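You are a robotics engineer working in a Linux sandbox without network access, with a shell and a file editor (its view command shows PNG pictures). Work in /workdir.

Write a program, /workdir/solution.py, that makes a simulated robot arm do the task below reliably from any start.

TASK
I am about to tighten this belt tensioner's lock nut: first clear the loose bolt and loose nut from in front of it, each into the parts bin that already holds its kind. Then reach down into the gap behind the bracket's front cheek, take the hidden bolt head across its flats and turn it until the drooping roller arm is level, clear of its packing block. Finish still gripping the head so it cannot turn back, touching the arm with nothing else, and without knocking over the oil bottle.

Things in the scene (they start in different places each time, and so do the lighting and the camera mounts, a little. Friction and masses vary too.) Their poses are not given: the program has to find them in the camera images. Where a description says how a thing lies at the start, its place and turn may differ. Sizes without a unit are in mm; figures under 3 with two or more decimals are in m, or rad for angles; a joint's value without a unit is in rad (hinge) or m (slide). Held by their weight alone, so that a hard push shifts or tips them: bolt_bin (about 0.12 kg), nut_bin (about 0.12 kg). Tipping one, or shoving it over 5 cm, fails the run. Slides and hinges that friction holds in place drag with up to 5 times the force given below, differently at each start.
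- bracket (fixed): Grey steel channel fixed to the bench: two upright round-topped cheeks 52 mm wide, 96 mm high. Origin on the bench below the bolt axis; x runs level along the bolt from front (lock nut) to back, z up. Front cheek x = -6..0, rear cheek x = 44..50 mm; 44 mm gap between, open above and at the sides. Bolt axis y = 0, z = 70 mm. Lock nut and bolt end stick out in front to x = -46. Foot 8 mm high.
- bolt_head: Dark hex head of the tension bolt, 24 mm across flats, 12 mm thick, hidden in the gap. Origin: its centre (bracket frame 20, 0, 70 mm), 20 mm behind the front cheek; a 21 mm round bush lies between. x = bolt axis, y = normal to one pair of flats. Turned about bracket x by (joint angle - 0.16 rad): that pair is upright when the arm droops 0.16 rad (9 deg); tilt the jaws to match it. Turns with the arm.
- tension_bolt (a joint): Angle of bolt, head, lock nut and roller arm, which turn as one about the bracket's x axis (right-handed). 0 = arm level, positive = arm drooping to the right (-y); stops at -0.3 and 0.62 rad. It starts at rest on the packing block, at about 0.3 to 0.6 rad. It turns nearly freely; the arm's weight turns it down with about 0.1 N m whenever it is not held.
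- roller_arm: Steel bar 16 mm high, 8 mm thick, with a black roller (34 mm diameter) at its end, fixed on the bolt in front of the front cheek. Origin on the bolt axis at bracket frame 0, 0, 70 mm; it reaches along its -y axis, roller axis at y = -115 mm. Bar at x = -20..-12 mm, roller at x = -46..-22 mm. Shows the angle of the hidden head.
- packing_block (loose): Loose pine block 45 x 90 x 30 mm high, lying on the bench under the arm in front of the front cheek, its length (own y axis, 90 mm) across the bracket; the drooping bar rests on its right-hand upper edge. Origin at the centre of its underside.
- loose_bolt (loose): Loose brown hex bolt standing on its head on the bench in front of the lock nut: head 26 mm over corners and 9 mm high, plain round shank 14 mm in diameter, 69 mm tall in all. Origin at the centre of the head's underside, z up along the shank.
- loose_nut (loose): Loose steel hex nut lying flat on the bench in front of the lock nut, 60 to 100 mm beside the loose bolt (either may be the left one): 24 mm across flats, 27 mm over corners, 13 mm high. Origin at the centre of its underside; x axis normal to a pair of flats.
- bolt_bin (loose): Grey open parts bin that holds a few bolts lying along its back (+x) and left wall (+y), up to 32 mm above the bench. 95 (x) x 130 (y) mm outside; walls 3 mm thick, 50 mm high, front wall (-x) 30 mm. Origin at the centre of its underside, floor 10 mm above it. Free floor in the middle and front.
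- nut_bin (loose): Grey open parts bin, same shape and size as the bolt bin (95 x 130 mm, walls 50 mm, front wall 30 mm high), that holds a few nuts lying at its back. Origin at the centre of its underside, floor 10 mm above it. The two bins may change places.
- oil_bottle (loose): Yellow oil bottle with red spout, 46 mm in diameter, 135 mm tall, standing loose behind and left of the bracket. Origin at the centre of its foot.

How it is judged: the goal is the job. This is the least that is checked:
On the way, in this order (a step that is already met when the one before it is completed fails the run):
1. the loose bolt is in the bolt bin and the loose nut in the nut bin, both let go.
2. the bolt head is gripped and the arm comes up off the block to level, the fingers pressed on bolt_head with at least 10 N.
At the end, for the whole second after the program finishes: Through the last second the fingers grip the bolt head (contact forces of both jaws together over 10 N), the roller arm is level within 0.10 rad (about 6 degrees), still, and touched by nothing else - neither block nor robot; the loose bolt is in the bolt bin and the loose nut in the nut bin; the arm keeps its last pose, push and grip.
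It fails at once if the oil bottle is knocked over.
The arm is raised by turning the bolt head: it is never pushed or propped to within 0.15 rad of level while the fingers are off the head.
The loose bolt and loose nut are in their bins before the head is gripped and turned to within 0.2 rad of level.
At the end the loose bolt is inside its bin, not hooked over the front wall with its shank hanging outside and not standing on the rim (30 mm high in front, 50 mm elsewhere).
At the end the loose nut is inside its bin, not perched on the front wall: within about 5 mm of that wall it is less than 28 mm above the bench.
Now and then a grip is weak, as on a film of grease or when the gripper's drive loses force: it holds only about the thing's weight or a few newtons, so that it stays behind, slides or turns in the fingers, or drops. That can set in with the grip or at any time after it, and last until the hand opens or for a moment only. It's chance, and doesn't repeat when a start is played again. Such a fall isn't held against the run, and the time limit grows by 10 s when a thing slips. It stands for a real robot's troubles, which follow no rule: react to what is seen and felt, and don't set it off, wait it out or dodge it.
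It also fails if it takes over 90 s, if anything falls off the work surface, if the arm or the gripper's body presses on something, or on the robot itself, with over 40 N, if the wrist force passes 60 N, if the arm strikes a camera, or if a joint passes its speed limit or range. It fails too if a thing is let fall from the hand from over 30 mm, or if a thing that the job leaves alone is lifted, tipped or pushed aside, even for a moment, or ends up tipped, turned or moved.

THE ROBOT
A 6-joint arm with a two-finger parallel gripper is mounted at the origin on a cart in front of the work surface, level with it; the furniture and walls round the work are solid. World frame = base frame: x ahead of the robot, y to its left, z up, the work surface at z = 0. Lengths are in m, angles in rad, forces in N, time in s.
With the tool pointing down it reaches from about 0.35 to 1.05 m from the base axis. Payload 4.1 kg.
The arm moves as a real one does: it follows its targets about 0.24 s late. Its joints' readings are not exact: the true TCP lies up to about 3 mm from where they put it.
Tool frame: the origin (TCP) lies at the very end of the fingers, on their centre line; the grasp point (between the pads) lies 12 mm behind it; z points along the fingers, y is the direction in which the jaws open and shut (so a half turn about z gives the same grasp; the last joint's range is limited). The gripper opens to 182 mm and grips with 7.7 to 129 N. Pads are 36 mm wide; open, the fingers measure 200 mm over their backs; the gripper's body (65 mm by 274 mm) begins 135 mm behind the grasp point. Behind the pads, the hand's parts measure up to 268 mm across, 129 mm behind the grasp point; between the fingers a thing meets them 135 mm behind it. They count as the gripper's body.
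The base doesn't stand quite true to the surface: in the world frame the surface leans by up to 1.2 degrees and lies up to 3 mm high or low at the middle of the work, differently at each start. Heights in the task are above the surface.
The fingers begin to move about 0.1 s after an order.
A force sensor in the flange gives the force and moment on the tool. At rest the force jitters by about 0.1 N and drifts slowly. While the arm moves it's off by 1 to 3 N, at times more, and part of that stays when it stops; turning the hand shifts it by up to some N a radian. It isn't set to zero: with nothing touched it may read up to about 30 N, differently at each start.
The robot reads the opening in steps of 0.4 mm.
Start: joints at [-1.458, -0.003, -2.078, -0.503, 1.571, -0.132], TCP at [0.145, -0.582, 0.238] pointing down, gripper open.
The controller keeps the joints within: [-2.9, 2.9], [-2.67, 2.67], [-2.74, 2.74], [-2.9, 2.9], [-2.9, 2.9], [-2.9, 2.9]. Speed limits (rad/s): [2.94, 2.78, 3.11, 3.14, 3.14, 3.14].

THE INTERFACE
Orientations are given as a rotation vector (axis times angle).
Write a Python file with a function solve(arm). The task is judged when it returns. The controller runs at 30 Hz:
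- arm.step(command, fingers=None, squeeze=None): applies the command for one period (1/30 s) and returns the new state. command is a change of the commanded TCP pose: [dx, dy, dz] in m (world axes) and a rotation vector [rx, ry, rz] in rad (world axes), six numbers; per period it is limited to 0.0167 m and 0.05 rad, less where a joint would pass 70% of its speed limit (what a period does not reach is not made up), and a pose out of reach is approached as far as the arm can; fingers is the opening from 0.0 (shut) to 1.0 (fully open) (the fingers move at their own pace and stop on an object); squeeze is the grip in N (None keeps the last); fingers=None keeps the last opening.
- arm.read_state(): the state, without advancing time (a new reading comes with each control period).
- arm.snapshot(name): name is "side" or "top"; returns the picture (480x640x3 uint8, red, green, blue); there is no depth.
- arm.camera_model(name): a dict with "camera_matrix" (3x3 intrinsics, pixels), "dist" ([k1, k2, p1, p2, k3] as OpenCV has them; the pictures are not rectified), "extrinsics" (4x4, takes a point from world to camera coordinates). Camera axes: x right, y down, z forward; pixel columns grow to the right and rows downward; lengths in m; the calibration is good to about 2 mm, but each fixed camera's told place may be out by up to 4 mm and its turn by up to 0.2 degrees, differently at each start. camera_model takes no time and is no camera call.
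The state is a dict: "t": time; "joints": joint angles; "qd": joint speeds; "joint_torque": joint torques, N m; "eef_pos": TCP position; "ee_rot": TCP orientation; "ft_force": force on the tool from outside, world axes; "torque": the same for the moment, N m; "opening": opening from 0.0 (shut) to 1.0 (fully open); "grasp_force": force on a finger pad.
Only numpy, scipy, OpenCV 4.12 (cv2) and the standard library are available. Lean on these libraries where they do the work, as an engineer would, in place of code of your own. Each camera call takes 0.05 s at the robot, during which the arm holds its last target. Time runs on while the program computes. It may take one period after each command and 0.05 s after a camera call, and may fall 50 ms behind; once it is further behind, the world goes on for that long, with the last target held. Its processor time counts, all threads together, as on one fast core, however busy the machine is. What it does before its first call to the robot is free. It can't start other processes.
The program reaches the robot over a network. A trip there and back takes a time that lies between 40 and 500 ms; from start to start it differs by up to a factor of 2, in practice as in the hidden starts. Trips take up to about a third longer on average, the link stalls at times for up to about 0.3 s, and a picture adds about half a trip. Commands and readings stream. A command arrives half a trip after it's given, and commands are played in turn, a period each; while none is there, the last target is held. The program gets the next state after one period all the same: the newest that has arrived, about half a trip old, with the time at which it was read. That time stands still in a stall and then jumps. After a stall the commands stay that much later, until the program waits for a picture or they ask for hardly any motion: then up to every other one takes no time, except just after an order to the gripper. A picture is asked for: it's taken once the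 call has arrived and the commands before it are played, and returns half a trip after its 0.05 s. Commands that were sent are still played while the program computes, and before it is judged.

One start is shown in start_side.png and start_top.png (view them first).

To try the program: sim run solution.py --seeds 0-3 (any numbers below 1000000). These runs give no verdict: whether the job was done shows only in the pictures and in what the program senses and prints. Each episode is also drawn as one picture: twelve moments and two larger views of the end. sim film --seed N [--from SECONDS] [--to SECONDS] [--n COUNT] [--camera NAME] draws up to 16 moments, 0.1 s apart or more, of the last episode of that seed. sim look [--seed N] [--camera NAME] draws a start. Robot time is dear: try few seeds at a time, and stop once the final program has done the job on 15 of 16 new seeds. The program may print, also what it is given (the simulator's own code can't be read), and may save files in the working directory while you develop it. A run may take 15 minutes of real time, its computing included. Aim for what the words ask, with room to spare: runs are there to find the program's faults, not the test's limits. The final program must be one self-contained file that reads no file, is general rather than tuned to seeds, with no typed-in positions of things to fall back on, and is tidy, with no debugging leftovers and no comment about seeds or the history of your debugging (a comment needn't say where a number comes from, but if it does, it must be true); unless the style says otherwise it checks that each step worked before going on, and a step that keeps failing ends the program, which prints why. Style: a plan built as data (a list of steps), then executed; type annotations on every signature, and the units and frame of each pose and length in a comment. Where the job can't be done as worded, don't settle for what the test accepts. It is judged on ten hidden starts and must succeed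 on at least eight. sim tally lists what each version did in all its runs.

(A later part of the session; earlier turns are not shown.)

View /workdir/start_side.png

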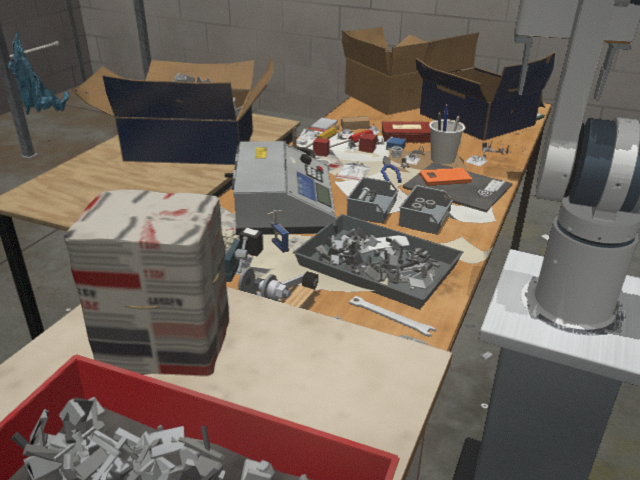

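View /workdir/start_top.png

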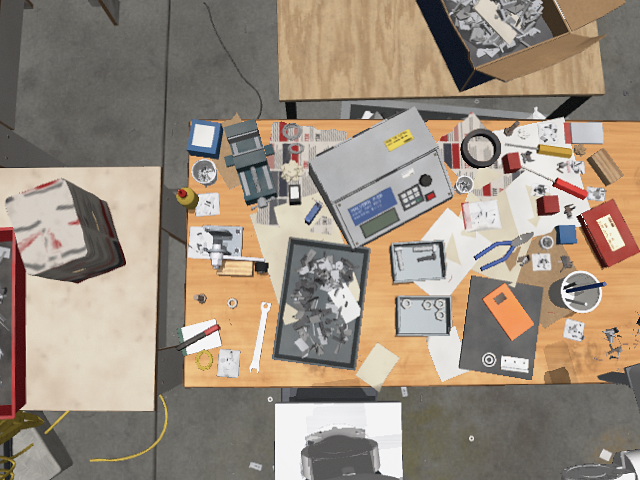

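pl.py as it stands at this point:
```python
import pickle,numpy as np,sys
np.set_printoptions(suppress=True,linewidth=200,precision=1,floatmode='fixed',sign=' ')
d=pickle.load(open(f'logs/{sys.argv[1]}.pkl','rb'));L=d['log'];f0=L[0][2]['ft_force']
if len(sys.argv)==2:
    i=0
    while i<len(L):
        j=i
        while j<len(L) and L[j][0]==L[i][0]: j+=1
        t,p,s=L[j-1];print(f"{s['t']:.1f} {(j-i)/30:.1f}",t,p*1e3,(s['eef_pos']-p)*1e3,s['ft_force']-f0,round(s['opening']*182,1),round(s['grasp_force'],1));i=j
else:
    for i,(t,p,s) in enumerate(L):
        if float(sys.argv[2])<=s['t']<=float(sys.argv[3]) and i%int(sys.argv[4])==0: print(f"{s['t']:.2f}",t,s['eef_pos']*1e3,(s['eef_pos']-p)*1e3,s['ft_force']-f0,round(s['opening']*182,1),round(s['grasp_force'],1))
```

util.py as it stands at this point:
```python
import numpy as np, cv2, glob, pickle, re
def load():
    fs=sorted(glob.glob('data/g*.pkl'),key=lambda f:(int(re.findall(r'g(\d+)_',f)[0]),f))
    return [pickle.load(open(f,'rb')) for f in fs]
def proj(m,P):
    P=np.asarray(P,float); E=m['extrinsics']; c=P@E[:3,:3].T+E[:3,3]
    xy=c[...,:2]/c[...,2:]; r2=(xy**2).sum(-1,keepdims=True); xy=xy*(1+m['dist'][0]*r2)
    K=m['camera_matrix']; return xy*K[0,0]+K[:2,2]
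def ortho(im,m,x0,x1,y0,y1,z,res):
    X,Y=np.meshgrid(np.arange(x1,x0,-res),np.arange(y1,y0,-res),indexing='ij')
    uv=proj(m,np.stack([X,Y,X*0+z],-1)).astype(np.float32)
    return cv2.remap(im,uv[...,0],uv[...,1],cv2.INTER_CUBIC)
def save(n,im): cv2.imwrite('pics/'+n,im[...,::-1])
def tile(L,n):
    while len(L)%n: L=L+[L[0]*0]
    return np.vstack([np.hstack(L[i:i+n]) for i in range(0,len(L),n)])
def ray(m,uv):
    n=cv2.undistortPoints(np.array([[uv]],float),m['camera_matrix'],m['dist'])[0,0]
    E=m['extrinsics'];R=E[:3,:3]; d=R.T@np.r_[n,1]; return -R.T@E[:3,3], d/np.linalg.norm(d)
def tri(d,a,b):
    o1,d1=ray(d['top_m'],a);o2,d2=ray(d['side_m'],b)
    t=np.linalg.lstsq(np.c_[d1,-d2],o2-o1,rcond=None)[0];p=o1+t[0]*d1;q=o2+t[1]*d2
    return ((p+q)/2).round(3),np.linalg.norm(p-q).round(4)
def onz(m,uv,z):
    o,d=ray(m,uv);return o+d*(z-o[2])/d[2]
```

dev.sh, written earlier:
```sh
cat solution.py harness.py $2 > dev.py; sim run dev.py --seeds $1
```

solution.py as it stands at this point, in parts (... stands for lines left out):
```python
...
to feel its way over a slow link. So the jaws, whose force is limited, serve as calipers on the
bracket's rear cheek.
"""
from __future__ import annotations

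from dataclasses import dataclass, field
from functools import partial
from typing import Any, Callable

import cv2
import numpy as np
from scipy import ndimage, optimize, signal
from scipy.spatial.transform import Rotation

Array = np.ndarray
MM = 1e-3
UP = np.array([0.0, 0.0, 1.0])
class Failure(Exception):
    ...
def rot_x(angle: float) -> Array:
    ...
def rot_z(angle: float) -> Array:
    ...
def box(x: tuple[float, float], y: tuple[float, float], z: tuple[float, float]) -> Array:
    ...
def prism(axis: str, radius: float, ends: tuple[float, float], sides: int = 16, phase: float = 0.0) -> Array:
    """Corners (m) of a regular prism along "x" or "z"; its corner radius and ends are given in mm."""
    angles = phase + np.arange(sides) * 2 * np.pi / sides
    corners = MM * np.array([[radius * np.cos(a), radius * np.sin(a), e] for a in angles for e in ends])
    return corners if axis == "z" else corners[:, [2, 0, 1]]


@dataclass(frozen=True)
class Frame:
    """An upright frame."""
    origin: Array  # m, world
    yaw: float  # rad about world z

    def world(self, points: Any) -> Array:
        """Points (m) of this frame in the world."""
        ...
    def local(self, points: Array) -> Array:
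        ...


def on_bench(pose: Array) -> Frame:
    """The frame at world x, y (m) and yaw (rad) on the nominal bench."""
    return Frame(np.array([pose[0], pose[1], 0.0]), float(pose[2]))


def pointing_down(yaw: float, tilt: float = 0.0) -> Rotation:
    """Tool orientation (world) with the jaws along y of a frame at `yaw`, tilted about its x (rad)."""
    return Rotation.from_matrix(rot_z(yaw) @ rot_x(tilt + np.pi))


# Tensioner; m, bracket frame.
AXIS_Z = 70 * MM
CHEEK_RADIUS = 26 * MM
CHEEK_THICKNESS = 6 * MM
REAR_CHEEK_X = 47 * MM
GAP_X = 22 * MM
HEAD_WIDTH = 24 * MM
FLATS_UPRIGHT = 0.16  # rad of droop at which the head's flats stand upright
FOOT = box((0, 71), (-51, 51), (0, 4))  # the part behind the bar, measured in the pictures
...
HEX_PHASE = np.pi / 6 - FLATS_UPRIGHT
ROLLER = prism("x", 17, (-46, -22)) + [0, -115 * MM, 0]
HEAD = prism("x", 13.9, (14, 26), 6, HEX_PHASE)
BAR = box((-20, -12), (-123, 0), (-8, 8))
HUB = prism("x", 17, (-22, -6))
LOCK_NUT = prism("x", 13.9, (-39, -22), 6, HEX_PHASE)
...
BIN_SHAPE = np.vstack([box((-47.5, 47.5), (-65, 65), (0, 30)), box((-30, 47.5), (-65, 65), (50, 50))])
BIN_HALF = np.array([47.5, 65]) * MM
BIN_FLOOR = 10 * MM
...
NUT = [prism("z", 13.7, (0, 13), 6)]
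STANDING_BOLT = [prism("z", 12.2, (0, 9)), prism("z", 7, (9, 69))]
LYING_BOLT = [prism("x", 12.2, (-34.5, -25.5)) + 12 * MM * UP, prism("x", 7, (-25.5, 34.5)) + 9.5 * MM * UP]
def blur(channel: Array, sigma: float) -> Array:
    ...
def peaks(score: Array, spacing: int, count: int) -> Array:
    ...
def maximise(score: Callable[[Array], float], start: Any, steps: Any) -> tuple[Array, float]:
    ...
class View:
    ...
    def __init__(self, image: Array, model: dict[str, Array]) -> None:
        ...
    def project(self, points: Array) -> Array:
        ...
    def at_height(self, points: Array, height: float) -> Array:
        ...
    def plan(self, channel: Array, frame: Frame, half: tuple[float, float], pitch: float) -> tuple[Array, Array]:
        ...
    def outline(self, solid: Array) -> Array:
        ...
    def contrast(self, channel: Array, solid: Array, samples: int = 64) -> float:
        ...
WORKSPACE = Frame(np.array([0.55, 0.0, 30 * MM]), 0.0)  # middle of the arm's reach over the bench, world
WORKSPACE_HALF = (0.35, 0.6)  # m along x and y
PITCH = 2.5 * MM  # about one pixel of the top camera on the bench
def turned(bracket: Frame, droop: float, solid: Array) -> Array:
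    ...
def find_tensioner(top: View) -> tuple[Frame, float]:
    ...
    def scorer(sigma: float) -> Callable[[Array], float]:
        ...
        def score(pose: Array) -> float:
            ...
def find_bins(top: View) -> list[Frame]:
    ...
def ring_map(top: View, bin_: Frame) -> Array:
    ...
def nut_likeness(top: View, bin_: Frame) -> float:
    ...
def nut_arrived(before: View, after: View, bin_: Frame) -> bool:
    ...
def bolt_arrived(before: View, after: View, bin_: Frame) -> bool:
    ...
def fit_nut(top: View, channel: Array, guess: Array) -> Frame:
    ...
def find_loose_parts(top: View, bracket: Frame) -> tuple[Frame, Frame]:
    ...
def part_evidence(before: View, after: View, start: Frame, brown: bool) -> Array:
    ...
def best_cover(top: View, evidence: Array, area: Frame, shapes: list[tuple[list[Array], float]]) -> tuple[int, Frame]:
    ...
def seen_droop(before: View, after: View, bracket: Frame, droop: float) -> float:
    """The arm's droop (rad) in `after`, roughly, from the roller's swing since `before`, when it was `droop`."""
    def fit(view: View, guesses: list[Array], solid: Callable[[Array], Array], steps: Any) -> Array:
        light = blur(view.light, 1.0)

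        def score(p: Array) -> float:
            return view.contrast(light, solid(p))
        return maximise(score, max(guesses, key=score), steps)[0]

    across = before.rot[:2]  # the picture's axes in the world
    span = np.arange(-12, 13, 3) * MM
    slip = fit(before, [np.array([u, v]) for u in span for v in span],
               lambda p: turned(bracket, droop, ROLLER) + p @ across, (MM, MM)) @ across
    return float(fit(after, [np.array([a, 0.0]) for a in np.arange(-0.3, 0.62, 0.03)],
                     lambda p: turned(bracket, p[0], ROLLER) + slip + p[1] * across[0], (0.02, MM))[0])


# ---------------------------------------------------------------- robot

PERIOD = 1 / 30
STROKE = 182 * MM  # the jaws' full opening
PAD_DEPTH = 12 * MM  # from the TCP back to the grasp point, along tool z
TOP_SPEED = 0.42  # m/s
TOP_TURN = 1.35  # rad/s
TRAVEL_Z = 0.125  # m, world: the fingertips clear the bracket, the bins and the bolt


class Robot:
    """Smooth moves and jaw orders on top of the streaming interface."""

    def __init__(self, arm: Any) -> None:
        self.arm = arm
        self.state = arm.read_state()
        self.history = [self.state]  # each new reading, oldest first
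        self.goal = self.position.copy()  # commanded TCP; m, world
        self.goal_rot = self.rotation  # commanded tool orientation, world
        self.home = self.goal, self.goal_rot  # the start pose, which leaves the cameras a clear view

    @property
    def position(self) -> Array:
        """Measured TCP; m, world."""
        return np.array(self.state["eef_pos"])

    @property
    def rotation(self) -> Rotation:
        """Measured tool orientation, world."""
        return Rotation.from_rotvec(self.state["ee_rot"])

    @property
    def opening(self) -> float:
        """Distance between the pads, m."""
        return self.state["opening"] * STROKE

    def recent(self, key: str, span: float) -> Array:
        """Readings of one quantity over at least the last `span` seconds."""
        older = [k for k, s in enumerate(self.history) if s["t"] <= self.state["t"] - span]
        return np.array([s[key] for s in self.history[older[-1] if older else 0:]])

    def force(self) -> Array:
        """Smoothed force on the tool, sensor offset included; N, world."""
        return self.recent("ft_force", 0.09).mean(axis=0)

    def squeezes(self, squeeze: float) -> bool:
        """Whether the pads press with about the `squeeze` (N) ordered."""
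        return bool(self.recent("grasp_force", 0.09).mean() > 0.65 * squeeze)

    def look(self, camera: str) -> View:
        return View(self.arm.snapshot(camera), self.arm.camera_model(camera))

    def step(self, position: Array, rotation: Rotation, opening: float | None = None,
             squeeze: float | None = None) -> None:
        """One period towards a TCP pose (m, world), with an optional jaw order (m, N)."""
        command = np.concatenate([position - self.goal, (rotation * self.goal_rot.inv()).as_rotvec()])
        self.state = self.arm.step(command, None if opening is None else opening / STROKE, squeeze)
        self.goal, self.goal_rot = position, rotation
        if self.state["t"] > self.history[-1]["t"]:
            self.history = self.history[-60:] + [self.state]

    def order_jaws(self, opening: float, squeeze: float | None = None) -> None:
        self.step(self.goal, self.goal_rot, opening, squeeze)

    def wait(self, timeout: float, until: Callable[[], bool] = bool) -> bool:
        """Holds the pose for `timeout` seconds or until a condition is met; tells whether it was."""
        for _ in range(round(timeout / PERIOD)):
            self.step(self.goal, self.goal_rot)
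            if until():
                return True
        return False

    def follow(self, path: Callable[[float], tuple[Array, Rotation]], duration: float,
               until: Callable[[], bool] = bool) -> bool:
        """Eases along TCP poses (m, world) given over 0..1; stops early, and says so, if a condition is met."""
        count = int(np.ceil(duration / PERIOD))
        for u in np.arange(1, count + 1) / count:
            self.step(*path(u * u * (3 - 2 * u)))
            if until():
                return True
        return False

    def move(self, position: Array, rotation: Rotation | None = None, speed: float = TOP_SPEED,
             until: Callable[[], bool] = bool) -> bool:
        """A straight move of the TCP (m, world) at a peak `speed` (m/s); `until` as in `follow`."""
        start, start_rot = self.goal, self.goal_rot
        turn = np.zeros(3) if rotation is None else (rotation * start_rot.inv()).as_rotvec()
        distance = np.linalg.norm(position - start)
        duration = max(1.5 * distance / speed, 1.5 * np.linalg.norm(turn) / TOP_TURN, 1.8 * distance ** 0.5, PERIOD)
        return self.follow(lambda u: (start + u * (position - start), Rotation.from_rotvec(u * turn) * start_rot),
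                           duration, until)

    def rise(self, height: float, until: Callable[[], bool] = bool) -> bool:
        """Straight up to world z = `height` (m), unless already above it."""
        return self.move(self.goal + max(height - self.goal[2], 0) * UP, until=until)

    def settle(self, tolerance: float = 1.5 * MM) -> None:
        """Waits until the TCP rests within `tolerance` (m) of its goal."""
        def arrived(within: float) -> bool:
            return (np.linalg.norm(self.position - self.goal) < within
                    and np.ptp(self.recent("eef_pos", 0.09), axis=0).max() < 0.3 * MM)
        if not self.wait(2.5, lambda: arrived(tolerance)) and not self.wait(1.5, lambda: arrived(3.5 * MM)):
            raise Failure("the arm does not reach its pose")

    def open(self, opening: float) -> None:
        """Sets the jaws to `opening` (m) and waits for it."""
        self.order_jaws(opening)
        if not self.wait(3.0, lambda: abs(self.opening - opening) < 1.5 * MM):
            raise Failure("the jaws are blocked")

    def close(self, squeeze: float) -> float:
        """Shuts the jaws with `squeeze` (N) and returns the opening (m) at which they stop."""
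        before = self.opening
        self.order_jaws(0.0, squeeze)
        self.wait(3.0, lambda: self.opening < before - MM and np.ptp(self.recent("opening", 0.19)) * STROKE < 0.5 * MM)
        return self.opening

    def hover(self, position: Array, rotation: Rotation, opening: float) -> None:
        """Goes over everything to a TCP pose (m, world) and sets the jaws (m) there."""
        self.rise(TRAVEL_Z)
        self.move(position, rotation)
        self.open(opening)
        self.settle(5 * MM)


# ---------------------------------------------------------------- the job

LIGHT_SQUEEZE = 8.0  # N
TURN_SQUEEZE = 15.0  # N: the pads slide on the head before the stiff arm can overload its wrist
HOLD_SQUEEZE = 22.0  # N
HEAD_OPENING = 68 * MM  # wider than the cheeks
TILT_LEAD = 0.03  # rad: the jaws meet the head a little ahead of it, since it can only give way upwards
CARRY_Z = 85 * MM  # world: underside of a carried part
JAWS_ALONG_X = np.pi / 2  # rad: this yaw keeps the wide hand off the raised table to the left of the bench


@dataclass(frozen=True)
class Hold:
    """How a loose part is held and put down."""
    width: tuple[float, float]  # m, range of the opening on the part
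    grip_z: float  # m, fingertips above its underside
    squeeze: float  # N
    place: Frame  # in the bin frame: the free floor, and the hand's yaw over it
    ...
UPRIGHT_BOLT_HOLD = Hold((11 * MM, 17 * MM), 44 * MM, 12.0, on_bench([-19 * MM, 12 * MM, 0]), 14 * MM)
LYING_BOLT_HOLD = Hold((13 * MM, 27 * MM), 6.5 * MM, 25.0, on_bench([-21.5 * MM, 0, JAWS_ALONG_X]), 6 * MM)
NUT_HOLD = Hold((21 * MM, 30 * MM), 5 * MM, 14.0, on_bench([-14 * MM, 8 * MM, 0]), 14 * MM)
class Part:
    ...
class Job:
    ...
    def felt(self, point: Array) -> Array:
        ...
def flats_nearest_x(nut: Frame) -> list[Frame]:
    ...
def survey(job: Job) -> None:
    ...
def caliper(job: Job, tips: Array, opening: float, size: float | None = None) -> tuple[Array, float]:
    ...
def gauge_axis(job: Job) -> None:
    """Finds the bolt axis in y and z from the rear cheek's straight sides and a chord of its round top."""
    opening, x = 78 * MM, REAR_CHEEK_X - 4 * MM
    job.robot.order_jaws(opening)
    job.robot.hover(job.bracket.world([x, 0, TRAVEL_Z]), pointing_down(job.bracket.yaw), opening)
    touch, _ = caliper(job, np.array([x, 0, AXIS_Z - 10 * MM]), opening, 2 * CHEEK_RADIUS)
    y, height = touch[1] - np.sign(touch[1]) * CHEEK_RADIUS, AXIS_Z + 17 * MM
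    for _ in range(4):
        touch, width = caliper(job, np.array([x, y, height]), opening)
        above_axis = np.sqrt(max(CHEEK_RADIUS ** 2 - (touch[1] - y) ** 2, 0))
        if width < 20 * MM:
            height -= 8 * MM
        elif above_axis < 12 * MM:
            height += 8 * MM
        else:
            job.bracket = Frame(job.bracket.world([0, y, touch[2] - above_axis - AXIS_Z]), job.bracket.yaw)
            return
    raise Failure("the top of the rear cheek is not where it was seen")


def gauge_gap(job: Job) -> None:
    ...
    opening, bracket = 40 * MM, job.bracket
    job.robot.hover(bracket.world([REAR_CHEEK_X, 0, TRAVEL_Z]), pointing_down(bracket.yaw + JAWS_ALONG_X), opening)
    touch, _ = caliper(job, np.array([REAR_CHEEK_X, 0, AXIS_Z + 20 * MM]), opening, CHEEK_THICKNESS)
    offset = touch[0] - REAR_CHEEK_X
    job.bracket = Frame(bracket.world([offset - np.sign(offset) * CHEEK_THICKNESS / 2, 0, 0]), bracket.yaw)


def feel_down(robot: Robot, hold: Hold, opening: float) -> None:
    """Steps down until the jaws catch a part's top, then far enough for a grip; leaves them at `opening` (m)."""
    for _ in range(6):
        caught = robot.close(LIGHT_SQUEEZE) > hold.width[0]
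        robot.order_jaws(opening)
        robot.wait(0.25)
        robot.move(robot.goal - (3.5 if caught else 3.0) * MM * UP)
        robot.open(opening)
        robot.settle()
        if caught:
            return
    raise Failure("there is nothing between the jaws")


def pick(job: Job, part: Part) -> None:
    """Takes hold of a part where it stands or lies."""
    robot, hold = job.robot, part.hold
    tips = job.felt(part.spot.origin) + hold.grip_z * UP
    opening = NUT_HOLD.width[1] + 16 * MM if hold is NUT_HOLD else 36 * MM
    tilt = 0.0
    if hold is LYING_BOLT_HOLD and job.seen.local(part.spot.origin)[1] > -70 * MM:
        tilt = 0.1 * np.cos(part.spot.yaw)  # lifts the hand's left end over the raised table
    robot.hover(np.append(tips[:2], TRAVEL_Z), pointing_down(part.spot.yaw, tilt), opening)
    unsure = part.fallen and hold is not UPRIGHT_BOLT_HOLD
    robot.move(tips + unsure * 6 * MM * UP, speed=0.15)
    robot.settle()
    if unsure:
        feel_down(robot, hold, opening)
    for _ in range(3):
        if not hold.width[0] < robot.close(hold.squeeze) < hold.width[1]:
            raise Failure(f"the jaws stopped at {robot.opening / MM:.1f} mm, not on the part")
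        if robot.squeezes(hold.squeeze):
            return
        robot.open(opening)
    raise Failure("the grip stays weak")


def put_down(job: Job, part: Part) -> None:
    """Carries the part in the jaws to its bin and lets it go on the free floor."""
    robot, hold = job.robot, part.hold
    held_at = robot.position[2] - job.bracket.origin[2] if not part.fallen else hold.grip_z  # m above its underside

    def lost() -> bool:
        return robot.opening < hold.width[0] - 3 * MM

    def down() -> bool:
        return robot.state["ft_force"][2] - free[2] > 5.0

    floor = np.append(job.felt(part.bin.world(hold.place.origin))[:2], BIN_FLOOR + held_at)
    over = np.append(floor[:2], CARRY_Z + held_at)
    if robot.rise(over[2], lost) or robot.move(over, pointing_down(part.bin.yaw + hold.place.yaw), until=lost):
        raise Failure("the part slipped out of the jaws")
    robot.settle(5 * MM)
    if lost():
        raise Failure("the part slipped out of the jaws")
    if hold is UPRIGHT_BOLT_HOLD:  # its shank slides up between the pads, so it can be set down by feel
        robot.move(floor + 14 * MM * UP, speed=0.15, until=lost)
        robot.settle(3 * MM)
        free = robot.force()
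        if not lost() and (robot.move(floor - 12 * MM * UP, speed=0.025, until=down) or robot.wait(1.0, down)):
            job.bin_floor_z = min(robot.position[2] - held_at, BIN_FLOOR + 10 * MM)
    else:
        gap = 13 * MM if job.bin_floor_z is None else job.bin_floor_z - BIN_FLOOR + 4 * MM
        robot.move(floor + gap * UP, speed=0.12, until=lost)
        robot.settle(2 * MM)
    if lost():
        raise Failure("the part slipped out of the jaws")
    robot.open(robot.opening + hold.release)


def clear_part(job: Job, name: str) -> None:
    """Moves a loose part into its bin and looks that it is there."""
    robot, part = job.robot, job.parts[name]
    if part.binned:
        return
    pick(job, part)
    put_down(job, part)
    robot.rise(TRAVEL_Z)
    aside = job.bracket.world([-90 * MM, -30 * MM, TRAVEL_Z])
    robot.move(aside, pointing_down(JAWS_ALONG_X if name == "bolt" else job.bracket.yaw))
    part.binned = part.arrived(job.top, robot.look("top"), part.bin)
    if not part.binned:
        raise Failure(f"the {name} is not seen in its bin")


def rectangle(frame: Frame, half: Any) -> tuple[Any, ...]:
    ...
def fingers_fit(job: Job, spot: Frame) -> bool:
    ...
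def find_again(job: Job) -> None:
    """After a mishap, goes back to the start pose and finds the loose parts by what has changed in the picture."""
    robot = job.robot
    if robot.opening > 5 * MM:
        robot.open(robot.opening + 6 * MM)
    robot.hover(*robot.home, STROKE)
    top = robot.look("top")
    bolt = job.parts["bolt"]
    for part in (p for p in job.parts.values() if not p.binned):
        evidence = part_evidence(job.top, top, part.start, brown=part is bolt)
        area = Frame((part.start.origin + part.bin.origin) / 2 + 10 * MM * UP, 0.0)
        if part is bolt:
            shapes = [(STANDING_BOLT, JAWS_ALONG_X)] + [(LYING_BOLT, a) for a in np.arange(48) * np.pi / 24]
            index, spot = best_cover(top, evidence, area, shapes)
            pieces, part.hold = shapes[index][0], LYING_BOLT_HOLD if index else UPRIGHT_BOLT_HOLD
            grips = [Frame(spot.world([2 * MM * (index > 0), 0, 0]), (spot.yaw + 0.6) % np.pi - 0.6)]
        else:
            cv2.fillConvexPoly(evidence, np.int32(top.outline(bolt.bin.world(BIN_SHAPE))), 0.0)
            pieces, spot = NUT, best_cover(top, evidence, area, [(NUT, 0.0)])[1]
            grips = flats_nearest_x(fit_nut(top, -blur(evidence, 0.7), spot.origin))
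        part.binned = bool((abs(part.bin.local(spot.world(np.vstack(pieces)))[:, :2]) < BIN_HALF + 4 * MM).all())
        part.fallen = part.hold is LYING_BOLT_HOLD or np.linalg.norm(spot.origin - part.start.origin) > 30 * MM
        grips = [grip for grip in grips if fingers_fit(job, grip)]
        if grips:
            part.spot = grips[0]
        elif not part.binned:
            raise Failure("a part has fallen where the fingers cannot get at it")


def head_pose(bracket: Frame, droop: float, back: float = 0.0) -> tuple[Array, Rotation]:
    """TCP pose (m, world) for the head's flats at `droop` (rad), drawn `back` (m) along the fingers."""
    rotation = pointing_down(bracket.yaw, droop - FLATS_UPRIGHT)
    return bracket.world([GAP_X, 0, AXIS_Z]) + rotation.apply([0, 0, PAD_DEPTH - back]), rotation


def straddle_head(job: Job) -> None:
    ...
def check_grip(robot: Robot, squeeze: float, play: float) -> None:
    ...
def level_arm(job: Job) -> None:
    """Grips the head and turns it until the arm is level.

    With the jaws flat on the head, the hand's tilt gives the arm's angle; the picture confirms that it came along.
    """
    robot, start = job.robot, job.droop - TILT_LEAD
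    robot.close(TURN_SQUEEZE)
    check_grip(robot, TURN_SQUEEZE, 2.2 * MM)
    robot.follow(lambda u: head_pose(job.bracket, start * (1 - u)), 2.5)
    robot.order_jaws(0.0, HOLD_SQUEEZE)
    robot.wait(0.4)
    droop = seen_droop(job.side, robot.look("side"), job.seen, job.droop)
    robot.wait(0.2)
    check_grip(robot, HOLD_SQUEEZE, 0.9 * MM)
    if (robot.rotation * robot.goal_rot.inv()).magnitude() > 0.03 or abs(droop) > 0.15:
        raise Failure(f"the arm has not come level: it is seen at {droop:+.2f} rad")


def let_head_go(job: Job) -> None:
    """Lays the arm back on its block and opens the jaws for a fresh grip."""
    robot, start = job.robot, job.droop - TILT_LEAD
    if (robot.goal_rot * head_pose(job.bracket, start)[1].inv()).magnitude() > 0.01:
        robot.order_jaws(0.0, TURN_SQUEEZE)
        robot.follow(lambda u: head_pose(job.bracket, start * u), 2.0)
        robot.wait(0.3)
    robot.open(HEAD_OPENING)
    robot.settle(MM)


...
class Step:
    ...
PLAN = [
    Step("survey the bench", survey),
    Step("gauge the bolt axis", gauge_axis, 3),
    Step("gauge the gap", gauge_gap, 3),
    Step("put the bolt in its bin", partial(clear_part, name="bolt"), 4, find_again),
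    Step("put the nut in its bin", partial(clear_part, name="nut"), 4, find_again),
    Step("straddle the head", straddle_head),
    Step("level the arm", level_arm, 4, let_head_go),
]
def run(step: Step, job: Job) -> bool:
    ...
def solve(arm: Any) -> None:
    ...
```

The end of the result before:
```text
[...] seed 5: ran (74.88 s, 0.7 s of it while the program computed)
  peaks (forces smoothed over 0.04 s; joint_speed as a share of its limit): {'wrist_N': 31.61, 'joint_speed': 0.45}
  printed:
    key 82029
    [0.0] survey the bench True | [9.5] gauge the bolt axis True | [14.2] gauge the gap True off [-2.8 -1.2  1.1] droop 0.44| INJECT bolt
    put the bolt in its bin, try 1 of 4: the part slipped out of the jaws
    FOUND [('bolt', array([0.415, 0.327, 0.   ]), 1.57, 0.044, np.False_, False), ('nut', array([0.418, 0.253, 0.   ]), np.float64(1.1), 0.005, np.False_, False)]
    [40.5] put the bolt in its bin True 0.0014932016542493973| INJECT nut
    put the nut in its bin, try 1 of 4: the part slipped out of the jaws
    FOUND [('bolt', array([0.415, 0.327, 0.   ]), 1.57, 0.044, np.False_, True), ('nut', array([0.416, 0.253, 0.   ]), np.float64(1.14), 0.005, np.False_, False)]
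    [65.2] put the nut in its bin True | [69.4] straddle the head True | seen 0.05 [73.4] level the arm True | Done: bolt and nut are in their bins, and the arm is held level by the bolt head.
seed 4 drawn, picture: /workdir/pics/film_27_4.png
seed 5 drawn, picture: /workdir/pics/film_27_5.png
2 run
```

```bash
cd /workdir; python3 pl.py 81940 | awk '$1>17' | cut -c1-150; python3 - <<'E'
from util import *
from solution import *
d=pickle.load(open('logs/81940.pkl','rb'));P=d['pics']
for t,g,s in d['log']:
    if np.abs(s['qd']).max()>1.6: print(round(s['t'],1),t,s['qd'].round(1))
V=[View(*p[2:]) for p in P if p[0]=='top'];L=[]
cr=lambda im:im[200:390,180:470]
for v in (V[1],V[2],V[4]):
    dd=np.dstack([128+200*(v.light-V[0].light),128+600*(v.warmth-V[0].warmth),128+0*v.light])
    L+=[cv2.resize(np.clip(cr(x),0,255).astype('uint8'),None,fx=2.2,fy=2.2,interpolation=cv2.INTER_CUBIC) for x in (v.image,dd)]
save('a.png',np.hstack([np.vstack(L[i:i+2]) for i in (0,2,4)]))
E
```

View /workdir/pics/a.png

```text
17.2 0.8 clear_part/pick/move [ 439.8  330.2   44.0] [ 0.8 -0.2 31.8] [ 4.9  2.0  0.7] 35.9 0.0
18.0 0.8 clear_part/pick/settle [ 439.8  330.2   43.6] [ 0.3 -0.4  1.2] [ 4.7  2.2  0.1] 35.9 0.0
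18.1 0.0 clear_part/pick/close/order_jaws [ 439.8  330.2   43.6] [ 0.3 -0.5  1.1] [ 4.4  2.2  0.6] 35.9 0.0
18.6 0.5 clear_part/pick/close [ 439.8  330.2   43.6] [ 0.2 -0.5  0.8] [ 4.7  1.8  3.5] 13.7 11.9
19.1 0.5 clear_part/put_down/rise/move [ 439.8  330.2  128.9] [ -7.4  -4.6 -64.1] [ 3.1  1.8 -3.7] 13.7 11.9
20.6 1.5 clear_part/put_down/move [ 483.1 -134.1  129.8] [ -9.7 116.6   1.3] [ 3.3  0.8  0.1] 7.6 0.0
20.7 0.0 find_again/find_again/open/order_jaws [ 484.0 -144.2  129.8] [-10.7 114.1   0.5] [ 2.9 -0.5 -0.1] 3.8 0.0
21.0 0.3 find_again/find_again/open [ 484.0 -144.2  129.8] [-4.9 16.5 -1.5] [ 3.3 -1.9 -0.3] 12.6 0.0
21.1 0.0 find_again/find_again/hover/rise/move [ 484.0 -144.2  129.8] [-4.8 13.0 -1.6] [ 3.3 -1.5 -0.8] 13.0 0.0
23.1 2.0 find_again/find_again/hover/move [ 145.1 -581.4  237.7] [29.0 35.3 -6.0] [-1.2 -0.3 -0.0] 13.7 0.0
23.1 0.0 find_again/find_again/hover/open/order_jaws [ 144.8 -581.8  237.8] [25.8 31.4 -5.0] [-0.6 -0.4 -0.5] 13.7 0.0
24.1 1.0 find_again/find_again/hover/open [ 144.8 -581.8  237.8] [-0.1 -0.4  0.7] [ 0.2  0.5 -0.1] 180.9 0.0
24.1 0.0 find_again/find_again/hover/settle [ 144.8 -581.8  237.8] [-0.1 -0.4  0.7] [ 0.4  0.6 -0.1] 181.3 0.0
24.5 0.0 clear_part/pick/hover/rise/move [ 144.8 -581.8  237.8] [-0.1 -0.5  0.7] [ 0.4  0.4 -0.0] 182.1 0.0
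27.0 2.5 clear_part/pick/hover/move [ 412.0   52.0  125.1] [-21.0 -39.4   3.4] [ 4.2  1.2  0.4] 182.1 0.0
27.0 0.0 clear_part/pick/hover/open/order_jaws [ 412.2   52.4  125.0] [-18.7 -34.0   2.5] [ 4.1  1.4 -0.5] 182.1 0.0
27.9 0.9 clear_part/pick/hover/open [ 412.2   52.4  125.0] [-0.1 -1.1  0.7] [ 4.0 -0.2 -0.1] 37.0 0.0
27.9 0.0 clear_part/pick/hover/settle [ 412.2   52.4  125.0] [-0.1 -1.0  0.7] [ 3.8 -0.1 -0.2] 36.6 0.0
29.1 1.1 clear_part/pick/move [ 412.2   52.4   12.4] [ 6.4 -1.3 28.1] [ 4.4  0.3  0.4] 35.9 0.0
29.9 0.9 clear_part/pick/settle [ 412.2   52.4   12.1] [ 0.5 -0.4  1.1] [ 4.5 -0.2 -0.1] 35.9 0.0
29.9 0.0 clear_part/pick/feel_down/close/order_jaws [ 412.2   52.4   12.1] [ 0.4 -0.4  1.0] [ 4.3 -0.2 -0.0] 35.9 0.0
30.5 0.5 clear_part/pick/feel_down/close [ 412.2   52.4   12.1] [ 0.1 -0.4  0.8] [ 4.7  0.4  0.1] 13.7 8.0
30.5 0.0 clear_part/pick/feel_down/order_jaws [ 412.2   52.4   12.1] [ 0.1 -0.4  0.8] [ 4.4  0.3  0.3] 13.7 8.0
30.8 0.3 clear_part/pick/feel_down [ 412.2   52.4   12.1] [ 0.1 -0.4  0.7] [ 4.4  0.7  0.0] 27.1 0.0
30.9 0.1 clear_part/pick/feel_down/move [ 412.2   52.4    9.1] [ 0.1 -0.4  3.7] [ 4.6  0.7 -0.5] 35.5 0.0
30.9 0.0 clear_part/pick/feel_down/open/order_jaws [ 412.2   52.4    8.6] [ 0.1 -0.4  4.2] [ 4.8  0.7 -0.1] 35.9 0.0
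31.0 0.0 clear_part/pick/feel_down/open [ 412.2   52.4    8.6] [ 0.1 -0.4  4.2] [ 4.4  0.2 -0.1] 35.9 0.0
31.4 0.4 clear_part/pick/feel_down/settle [ 412.2   52.4    8.6] [ 0.2 -0.4  0.8] [ 4.5  0.1  0.3] 35.9 0.0
31.4 0.0 clear_part/pick/close/order_jaws [ 412.2   52.4    8.6] [ 0.0 -0.4  0.7] [ 4.5  0.0  0.1] 35.9 0.0
31.9 0.5 clear_part/pick/close [ 412.2   52.4    8.6] [-0.5 -0.4  0.6] [ 4.0 -0.1  0.1] 13.4 25.0
32.5 0.5 clear_part/put_down/rise/move [ 412.2   52.4   90.6] [ -8.6   0.2 -59.2] [ 3.5  0.5 -3.3] 13.4 25.0
33.6 1.1 clear_part/put_down/move [ 489.1 -231.4   91.5] [-17.7  78.1  -0.8] [ 4.2  1.7 -0.7] 13.4 25.0
34.6 1.0 clear_part/put_down/settle [ 489.3 -232.2   91.5] [-0.1 -0.3  0.7] [ 4.4  2.9 -1.0] 13.4 25.0
35.4 0.8 clear_part/put_down/move [ 489.3 -232.2   29.8] [ 2.8 -2.4 25.3] [ 3.7  2.5 -0.7] 13.4 25.0
36.0 0.6 clear_part/put_down/settle [ 489.3 -232.2   29.5] [ 0.5 -0.9  1.6] [ 4.5  2.3 -0.3] 13.4 25.0
36.0 0.0 clear_part/put_down/open/order_jaws [ 489.3 -232.2   29.5] [ 0.5 -0.8  1.5] [ 4.4  2.7 -0.6] 13.4 25.0
36.3 0.3 clear_part/put_down/open [ 489.3 -232.2   29.5] [ 0.2 -0.7  1.0] [ 4.4  2.7  0.0] 18.3 0.0
36.9 0.6 clear_part/rise/move [ 489.3 -232.2  124.0] [ -6.8   4.1 -65.8] [ 4.3  3.2 -2.4] 19.5 0.0
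38.6 1.8 clear_part/move [ 474.6  255.7  124.6] [  -1.4 -103.8   -1.7] [ 4.1  0.9 -1.9] 19.5 0.0
39.1 0.1 clear_part/pick/hover/rise/move [ 474.6  256.2  124.8] [-4.3 -8.5 -1.3] [ 4.6  3.0 -0.1] 19.5 0.0
39.4 0.3 clear_part/pick/hover/move [ 446.1  251.1  125.0] [ 26.6   3.9   0.0] [ 4.3  1.8 -2.0] 19.5 0.0
39.5 0.0 clear_part/pick/hover/open/order_jaws [ 445.3  251.0  125.0] [ 27.1   4.4   0.8] [ 5.5  2.2 -1.0] 19.5 0.0
39.9 0.4 clear_part/pick/hover/open [ 445.3  251.0  125.0] [ 4.3  0.9  1.5] [ 4.8  2.4 -0.2] 45.0 0.0
40.3 0.4 clear_part/pick/hover/settle [ 445.3  251.0  125.0] [ 0.3  0.0  0.7] [ 5.0  1.7  0.1] 46.2 0.0
41.5 1.2 clear_part/pick/move [ 445.3  251.0    4.8] [-0.0 -0.0 23.8] [ 5.2  1.8 -0.0] 46.2 0.0
42.2 0.7 clear_part/pick/settle [ 445.3  251.0    4.6] [ 0.4 -0.4  1.3] [ 4.5  1.6  0.6] 46.2 0.0
42.3 0.0 clear_part/pick/close/order_jaws [ 445.3  251.0    4.6] [ 0.4 -0.4  1.2] [ 4.3  1.7  0.3] 46.2 0.0
42.8 0.5 clear_part/pick/close [ 445.3  251.0    4.6] [ 0.2 -0.5  0.8] [ 4.8  1.9  0.7] 24.0 2.9
43.3 0.5 clear_part/put_down/rise/move [ 445.3  251.0   82.9] [ -4.1  -2.1 -64.2] [ 4.9  0.8 -2.2] 16.4 0.0
43.3 0.0 find_again/find_again/open/order_jaws [ 445.3  251.0   87.1] [ -5.0  -2.4 -63.2] [ 4.5  1.4 -1.4] 8.0 0.0
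43.7 0.4 find_again/find_again/open [ 445.3  251.0   87.1] [-3.8 -2.0 -7.8] [ 3.8  1.9 -0.1] 21.4 0.0
44.0 0.4 find_again/find_again/hover/rise/move [ 445.3  251.0  124.1] [ -2.5  -1.5 -34.6] [ 4.6  2.4 -1.9] 22.5 0.0
47.2 3.2 find_again/find_again/hover/move [ 144.9 -581.5  237.7] [11.5 34.3 -4.6] [-0.6 -1.5 -0.1] 22.5 0.0
47.3 0.0 find_again/find_again/hover/open/order_jaws [ 144.8 -581.8  237.8] [ 9.9 29.6 -3.8] [-0.0 -0.7  0.8] 22.5 0.0
48.2 0.9 find_again/find_again/hover/open [ 144.8 -581.8  237.8] [-0.1 -0.4  0.7] [ 0.7  0.4 -0.3] 181.3 0.0
48.2 0.0 find_again/find_again/hover/settle [ 144.8 -581.8  237.8] [-0.1 -0.4  0.7] [ 0.7  0.5 -0.6] 181.7 0.0
48.5 0.0 clear_part/pick/hover/rise/move [ 144.8 -581.8  237.8] [-0.1 -0.5  0.7] [ 1.1  0.4 -0.7] 182.1 0.0
51.7 3.2 clear_part/pick/hover/move [ 440.9  250.0  125.0] [-15.9 -35.6   2.1] [ 4.5  2.1 -0.1] 182.1 0.0
51.7 0.0 clear_part/pick/hover/open/order_jaws [ 441.0  250.2  125.0] [-14.0 -29.9   1.4] [ 4.9  1.5 -0.0] 182.1 0.0
52.6 0.8 clear_part/pick/hover/open [ 441.0  250.2  125.0] [ 0.1 -1.1  0.8] [ 4.3  0.7 -0.5] 46.9 0.0
52.6 0.0 clear_part/pick/hover/settle [ 441.0  250.2  125.0] [ 0.1 -1.0  0.7] [ 4.4  0.7 -0.4] 46.6 0.0
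53.8 1.2 clear_part/pick/move [ 441.0  250.2    4.8] [  4.0   1.1  25.1] [ 4.1  1.6 -0.4] 46.2 0.0
54.6 0.8 clear_part/pick/settle [ 441.0  250.2    4.6] [ 0.4 -0.3  1.1] [ 4.8  1.4  0.3] 46.2 0.0
54.6 0.0 clear_part/pick/close/order_jaws [ 441.0  250.2    4.6] [ 0.3 -0.3  1.1] [ 4.6  1.4  0.6] 46.2 0.0
55.2 0.5 clear_part/pick/close [ 441.0  250.2    4.6] [ 0.1 -0.4  0.8] [ 4.6  1.8  1.1] 24.8 14.0
55.7 0.5 clear_part/put_down/rise/move [ 441.0  250.2   89.8] [ -6.3  -2.8 -60.3] [ 4.4  1.2 -1.2] 24.8 14.0
57.2 1.5 clear_part/put_down/move [ 360.8 -182.4   90.8] [ 22.0  91.0   2.5] [ 4.0 -1.4  0.1] 16.8 0.0
57.2 0.0 find_again/find_again/open/order_jaws [ 359.6 -188.6   90.8] [ 20.2  86.0   2.3] [ 3.2 -1.7  1.9] 9.2 0.0
57.6 0.4 find_again/find_again/open [ 359.6 -188.6   90.8] [-2.1 11.3 -2.4] [ 2.4 -0.7 -0.7] 21.8 0.0
57.9 0.3 find_again/find_again/hover/rise/move [ 359.6 -188.6  124.0] [ -0.2   1.2 -31.2] [ 4.1 -1.7 -1.1] 22.9 0.0
59.6 1.7 find_again/find_again/hover/move [ 145.1 -581.3  237.6] [27.0 45.4 -9.9] [ 1.2 -1.3  0.8] 22.9 0.0
59.6 0.0 find_again/find_again/hover/open/order_jaws [ 144.8 -581.8  237.8] [22.1 36.9 -7.5] [ 2.4  0.8  0.0] 22.9 0.0
60.6 0.9 find_again/find_again/hover/open [ 144.8 -581.8  237.8] [ 0.5 -0.3  0.8] [-0.0  0.6  0.2] 181.3 0.0
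60.6 0.0 find_again/find_again/hover/settle [ 144.8 -581.8  237.8] [ 0.5 -0.3  0.7] [ 0.2  0.4  0.0] 181.7 0.0
60.8 0.0 find_again/find_again/open/order_jaws [ 144.8 -581.8  237.8] [ 0.4 -0.4  0.7] [ 0.4  0.7  0.1] 182.1 0.0
63.8 3.0 find_again/find_again/open [ 144.8 -581.8  237.8] [-0.1 -0.5  0.7] [ 0.7  0.5  0.0] 182.1 0.0
33.1 clear_part/put_down/move [-0.6  0.2  0.2  0.  -0.  -1.6]
33.1 clear_part/put_down/move [-0.7  0.2  0.2  0.   0.  -1.7]
33.2 clear_part/put_down/move [-0.7  0.3  0.2  0.  -0.  -1.8]
33.2 clear_part/put_down/move [-0.7  0.3  0.3 -0.  -0.  -1.8]
33.2 clear_part/put_down/move [-0.7  0.3  0.3  0.   0.  -1.9]
33.3 clear_part/put_down/move [-0.7  0.4  0.3  0.   0.  -1.9]
33.3 clear_part/put_down/move [-0.7  0.4  0.3 -0.  -0.  -1.9]
33.4 clear_part/put_down/move [-0.7  0.4  0.4 -0.  -0.  -1.9]
33.4 clear_part/put_down/move [-0.7  0.4  0.4 -0.  -0.  -1.9]
33.4 clear_part/put_down/move [-0.6  0.4  0.4 -0.  -0.  -1.9]
33.4 clear_part/put_down/move [-0.6  0.4  0.4  0.   0.  -1.8]
33.5 clear_part/put_down/move [-0.6  0.4  0.4  0.   0.  -1.8]
33.5 clear_part/put_down/move [-0.6  0.4  0.4  0.   0.  -1.7]
33.5 clear_part/put_down/move [-0.5  0.4  0.4 -0.  -0.  -1.6]
```

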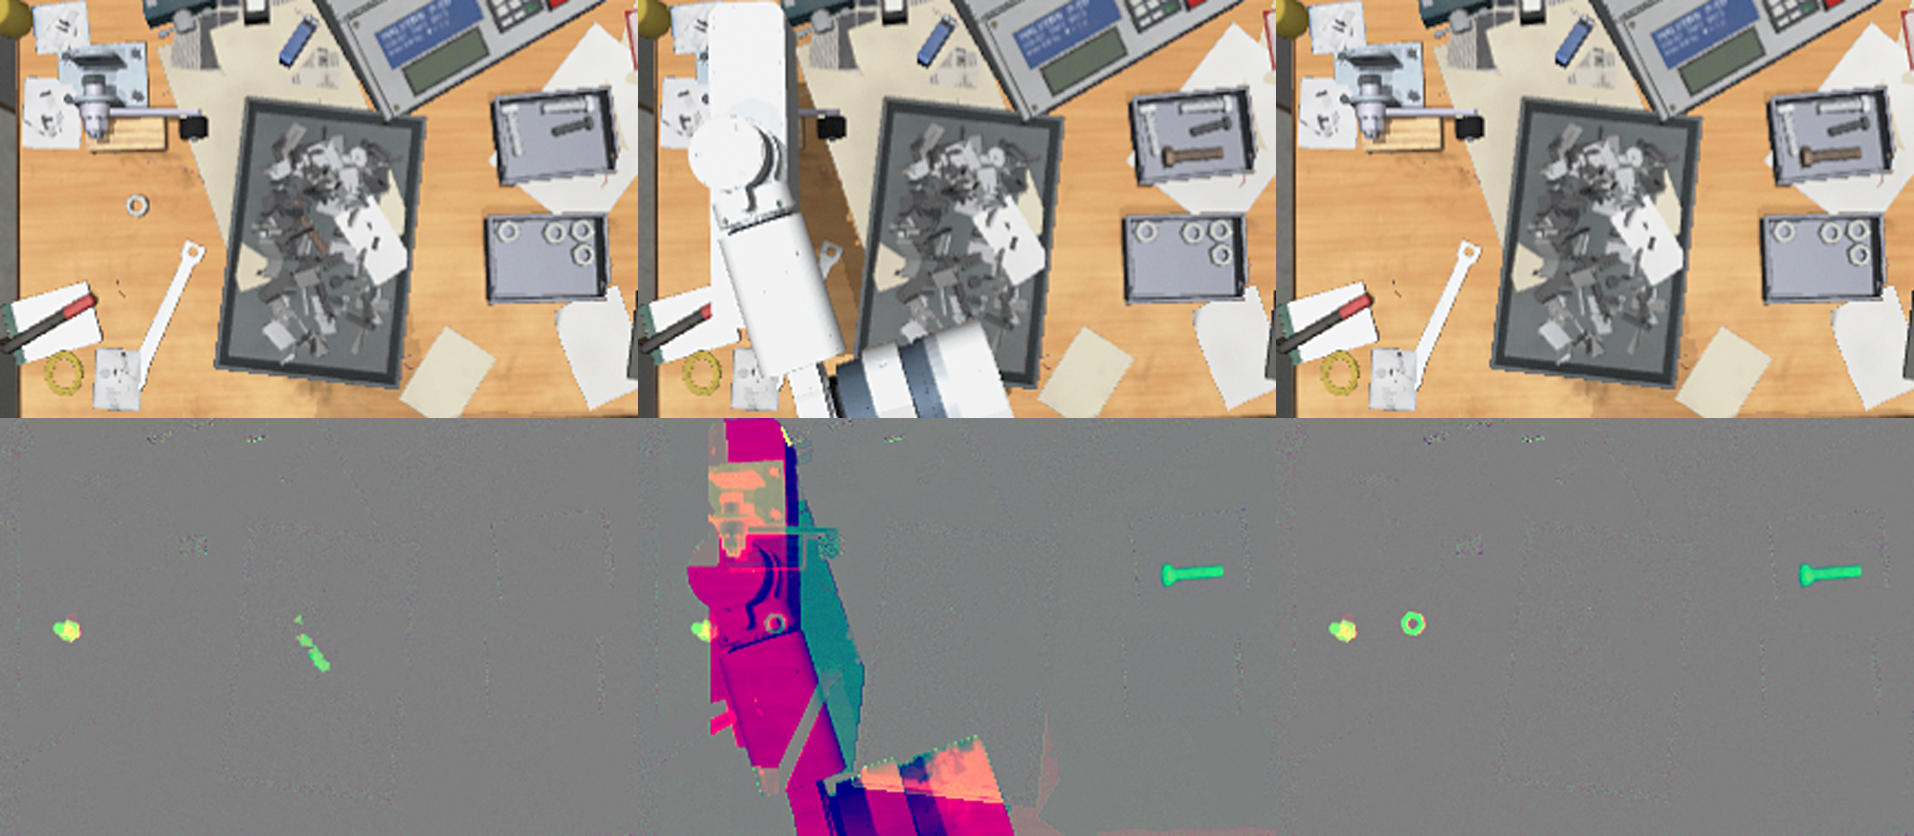

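```bash
cd /workdir; python3 - <<'E'
s=open('solution.py').read()
def rep(a,b,n=1):
    global s
    assert s.count(a)==n,(a,s.count(a)); s=s.replace(a,b)
def between(a,b,new):
    global s
    i=s.index(a); j=s.index(b,i) if b else len(s); s=s[:i]+new+s[j:]
between('def pointing_down','# Tensioner; m','''class Hand(NamedTuple):
    """The tool pointing down with its jaws along y of a frame at `yaw`, then tilted about that frame's x."""
    yaw: float  # rad about world z; not wrapped, so that the wrist turns the right way round
    tilt: float = 0.0  # rad

    def rotation(self) -> Rotation:
        """Tool orientation, world."""
        return Rotation.from_matrix(rot_z(self.yaw) @ rot_x(self.tilt + np.pi))


def azimuth(point: Array) -> float:
    """Bearing (rad) of a world point (m) from the robot's base."""
    return float(np.arctan2(point[1], point[0]))


''')
s=s.replace('pointing_down(','Hand(')
rep("from typing import Any, Callable","from typing import Any, Callable, NamedTuple")
rep('''        self.goal_rot = self.rotation  # commanded tool orientation, world
        self.home = self.goal, self.goal_rot ''','''        self.hand = Hand(azimuth(self.rotation.apply([1, 0, 0])))  # commanded orientation
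        self.home = self.goal, self.hand ''')
rep('''self.recent("grasp_force", 0.09).mean() >''','''self.recent("grasp_force", 0.03).min() >''')
between('    def step(self','        if self.state["t"] >','''    def step(self, position: Array, hand: Hand, opening: float | None = None, squeeze: float | None = None) -> None:
        """One period towards a TCP pose (m, world), with an optional jaw order (m, N)."""
        command = np.concatenate([position - self.goal, (hand.rotation() * self.hand.rotation().inv()).as_rotvec()])
        self.state = self.arm.step(command, None if opening is None else opening / STROKE, squeeze)
        self.goal, self.hand = position, hand
''')
s=s.replace('self.goal, self.goal_rot','self.goal, self.hand').replace('tuple[Array, Rotation]','tuple[Array, Hand]')
between('    def move(self','    def rise','''    def move(self, position: Array, hand: Hand | None = None, speed: float = TOP_SPEED,
             until: Callable[[], bool] = bool) -> bool:
        """A straight move of the TCP (m, world) at a peak `speed` (m/s); `until` as in `follow`."""
        start, angles = self.goal, np.array(self.hand)
        turn = np.array(hand or self.hand) - angles
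        wrist_turn = abs(turn[0] - azimuth(position) + azimuth(start))
        distance = np.linalg.norm(position - start)
        duration = max(1.5 * distance / speed, 1.5 * max(np.linalg.norm(turn), wrist_turn) / TOP_TURN,
                       1.8 * distance ** 0.5, PERIOD)
        return self.follow(lambda u: (start + u * (position - start), Hand(*(angles + u * turn))), duration, until)

''')
rep("def hover(self, position: Array, rotation: Rotation,","def hover(self, position: Array, hand: Hand,")
rep("self.move(position, rotation)","self.move(position, hand)")
rep('''    rotation = Hand(bracket.yaw, droop - FLATS_UPRIGHT)
    return bracket.world([GAP_X, 0, AXIS_Z]) + rotation.apply([0, 0, PAD_DEPTH - back]), rotation''','''    hand = Hand(bracket.yaw, droop - FLATS_UPRIGHT)
    return bracket.world([GAP_X, 0, AXIS_Z]) + hand.rotation().apply([0, 0, PAD_DEPTH - back]), hand''')
rep("robot.goal_rot.inv()","robot.hand.rotation().inv()")
rep("if (robot.goal_rot * head_pose(job.bracket, start)[1].inv()).magnitude() > 0.01:","if robot.hand.tilt < start - FLATS_UPRIGHT - 0.01:")
between("    opening = NUT_HOLD.width[1]","    unsure =",'''    opening, least_yaw = hold.opening, azimuth(tips) - 0.8
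    yaw = least_yaw + (part.spot.yaw - least_yaw) % np.pi  # of the two equal grips, the one within the wrist's range
    near_table = hold is LYING_BOLT_HOLD and job.seen.local(part.spot.origin)[1] > -70 * MM
    tilt = 0.1 * np.cos(yaw) if near_table else 0.0  # lifts the hand's left end over the raised table
    robot.hover(np.append(tips[:2], TRAVEL_Z), Hand(yaw, tilt), opening)
''')
rep("opening, least_yaw = hold.opening, azimuth","least_yaw = azimuth")
rep("Hand(yaw, tilt), opening)","Hand(yaw, tilt), hold.opening)")
rep("feel_down(robot, hold, opening)","feel_down(robot, hold)")
rep('''            return
        robot.open(opening)
    raise Failure("the grip''','''            return
        robot.open(hold.opening)
    raise Failure("the grip''')
between("def feel_down","def pick",'''def feel_down(robot: Robot, hold: Hold) -> None:
    """Steps down until the jaws catch a part's top, then far enough for a grip; leaves the jaws open."""
    for _ in range(6):
        caught = robot.close(LIGHT_SQUEEZE) > hold.width[0]
        robot.open(hold.opening)
        robot.move(robot.goal - (3.5 if caught else 3.0) * MM * UP)
        robot.settle()
        if caught:
            return
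    raise Failure("there is nothing between the jaws")


''')
between("    width: tuple[float, float]  # m, range of the opening on","@dataclass\nclass Part",'''    opening: float  # m, on the way down to the part
    width: tuple[float, float]  # m, range of the opening on the part
    grip_z: float  # m, fingertips above its underside
    squeeze: float  # N
    place: Frame  # in the bin frame: the free floor, and the hand's yaw over it
    release: float  # m by which the jaws open there


UPRIGHT_BOLT_HOLD = Hold(36 * MM, (11 * MM, 17 * MM), 44 * MM, 12.0, on_bench([-19 * MM, 12 * MM, 0]), 14 * MM)
LYING_BOLT_HOLD = Hold(32 * MM, (13 * MM, 27 * MM), 6.5 * MM, 25.0, on_bench([-21.5 * MM, 0, np.pi / 2]), 6 * MM)
NUT_HOLD = Hold(46 * MM, (21 * MM, 30 * MM), 5 * MM, 14.0, on_bench([-14 * MM, 8 * MM, 0]), 14 * MM)


''')
between("def put_down","def clear_part",'''def put_down(job: Job, part: Part) -> None:
    """Carries the part in the jaws to its bin and lets it go on the free floor."""
    robot, hold = job.robot, part.hold
    held_at = hold.grip_z if part.fallen else robot.position[2] - job.bracket.origin[2]  # m above its underside
    floor = np.append(job.felt(part.bin.world(hold.place.origin))[:2], BIN_FLOOR + held_at)  # TCP; m, world

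    def still_held() -> bool:
        if robot.opening < hold.width[0] - 3 * MM:
            raise Failure("the part slipped out of the jaws")
        return False

    robot.rise(CARRY_Z + held_at, still_held)
    robot.move(np.append(floor[:2], CARRY_Z + held_at), Hand(part.bin.yaw + hold.place.yaw), until=still_held)
    robot.settle(5 * MM)
    if hold is UPRIGHT_BOLT_HOLD:  # its shank slides up between the pads, so it can be set down by feel
        robot.move(floor + 14 * MM * UP, speed=0.15, until=still_held)
        robot.settle(3 * MM)
        hanging = robot.force()[2]

        def down() -> bool:
            return still_held() or robot.state["ft_force"][2] - hanging > 5.0

        if robot.move(floor - 12 * MM * UP, speed=0.025, until=down) or robot.wait(1.0, down):
            job.bin_floor_z = min(robot.position[2] - held_at, BIN_FLOOR + 10 * MM)
    else:
        gap = 13 * MM if job.bin_floor_z is None else job.bin_floor_z - BIN_FLOOR + 4 * MM
        robot.move(floor + gap * UP, speed=0.12, until=still_held)
        robot.settle(2 * MM)
    still_held()
    robot.open(robot.opening + hold.release)


'''.replace('still_held','watch_grip').replace('''def watch_grip() -> bool:
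''','''def watch_grip() -> bool:
        """Fails if the jaws have shut; as a move's condition it never ends the move otherwise."""
'''))
rep('''    if robot.opening > 5 * MM:
        robot.open(robot.opening + 6 * MM)
''','''    if robot.squeezes(LIGHT_SQUEEZE / 2):
        robot.open(robot.opening + 6 * MM)
''')
rep("Frame(spot.world([2 * MM * (index > 0), 0, 0]), (spot.yaw + 0.6) % np.pi - 0.6)","Frame(spot.world([2 * MM if index else 0, 0, 0]), spot.yaw)")
open('solution.py','w').write(s)
E
cat > only.py <<'E'
def touch(job):
    r=job.robot;b=job.bracket; r.hover(b.world([20*MM,0,TRAVEL_Z]),Hand(b.yaw+np.pi/2),0.)
    top=AXIS_Z+13.86*MM*np.cos(job.droop-.16)
    for nm,p in (('head',b.world([20*MM,0,top])),('bench',b.world([-.075,-.02,0]))):
        r.hover(np.append(p[:2],TRAVEL_Z),r.hand,0.); r.move(p+5.5*MM*UP,speed=.1); r.settle(1.0*MM); f=r.force()
        for i in range(250):
            r.step(r.goal-UP*.0013/30,r.hand)
            if r.state['ft_force'][2]-f[2]>2.5: break
        print(nm,round((r.position[2]-p[2])*1e3,1),end=' '); r.step(r.goal+UP*.005,r.hand)
    r.rise(.1)
PLAN=PLAN[:3]+[Step('touch',touch)]
E
sh dev.sh 1-3 only.py
```

```text
seed 1: ran (31.2 s, 0.59 s of it while the program computed)
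  peaks (forces smoothed over 0.04 s; joint_speed as a share of its limit): {'wrist_N': 23.75, 'joint_speed': 0.41}
  printed:
    key 77498
    [0.0] survey the bench True | [9.6] gauge the bolt axis True | [14.3] gauge the gap True off [ 0.2 -5.1 -2.5] droop 0.457| head 2.0 bench 3.9 [29.8] touch True | Done: bolt and nut are in their bins, and the arm is held level by the bolt head.
seed 2: ran (34.47 s, 0.57 s of it while the program computed)
  peaks (forces smoothed over 0.04 s; joint_speed as a share of its limit): {'wrist_N': 23.34, 'joint_speed': 0.41}
  printed:
    key 90483
    [0.0] survey the bench True | [10.2] gauge the bolt axis True | [14.8] gauge the gap True off [-7.3 -3.1  1. ] droop 0.468| head 2.2 bench 2.3 [33.0] touch True | Done: bolt and nut are in their bins, and the arm is held level by the bolt head.
seed 3: ran (32.67 s, 0.53 s of it while the program computed)
  peaks (forces smoothed over 0.04 s; joint_speed as a share of its limit): {'wrist_N': 22.66, 'joint_speed': 0.41}
  printed:
    key 83139
    [0.0] survey the bench True | [9.5] gauge the bolt axis True | [14.3] gauge the gap True off [-3.9  2.8 -1.2] droop 0.438| head 1.6 bench 0.2 [31.2] touch True | Done: bolt and nut are in their bins, and the arm is held level by the bolt head.
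seed 1 drawn, picture: /workdir/pics/film_30_1.png
seed 2 drawn, picture: /workdir/pics/film_30_2.png
seed 3 drawn, picture: /workdir/pics/film_30_3.png
3 run
```

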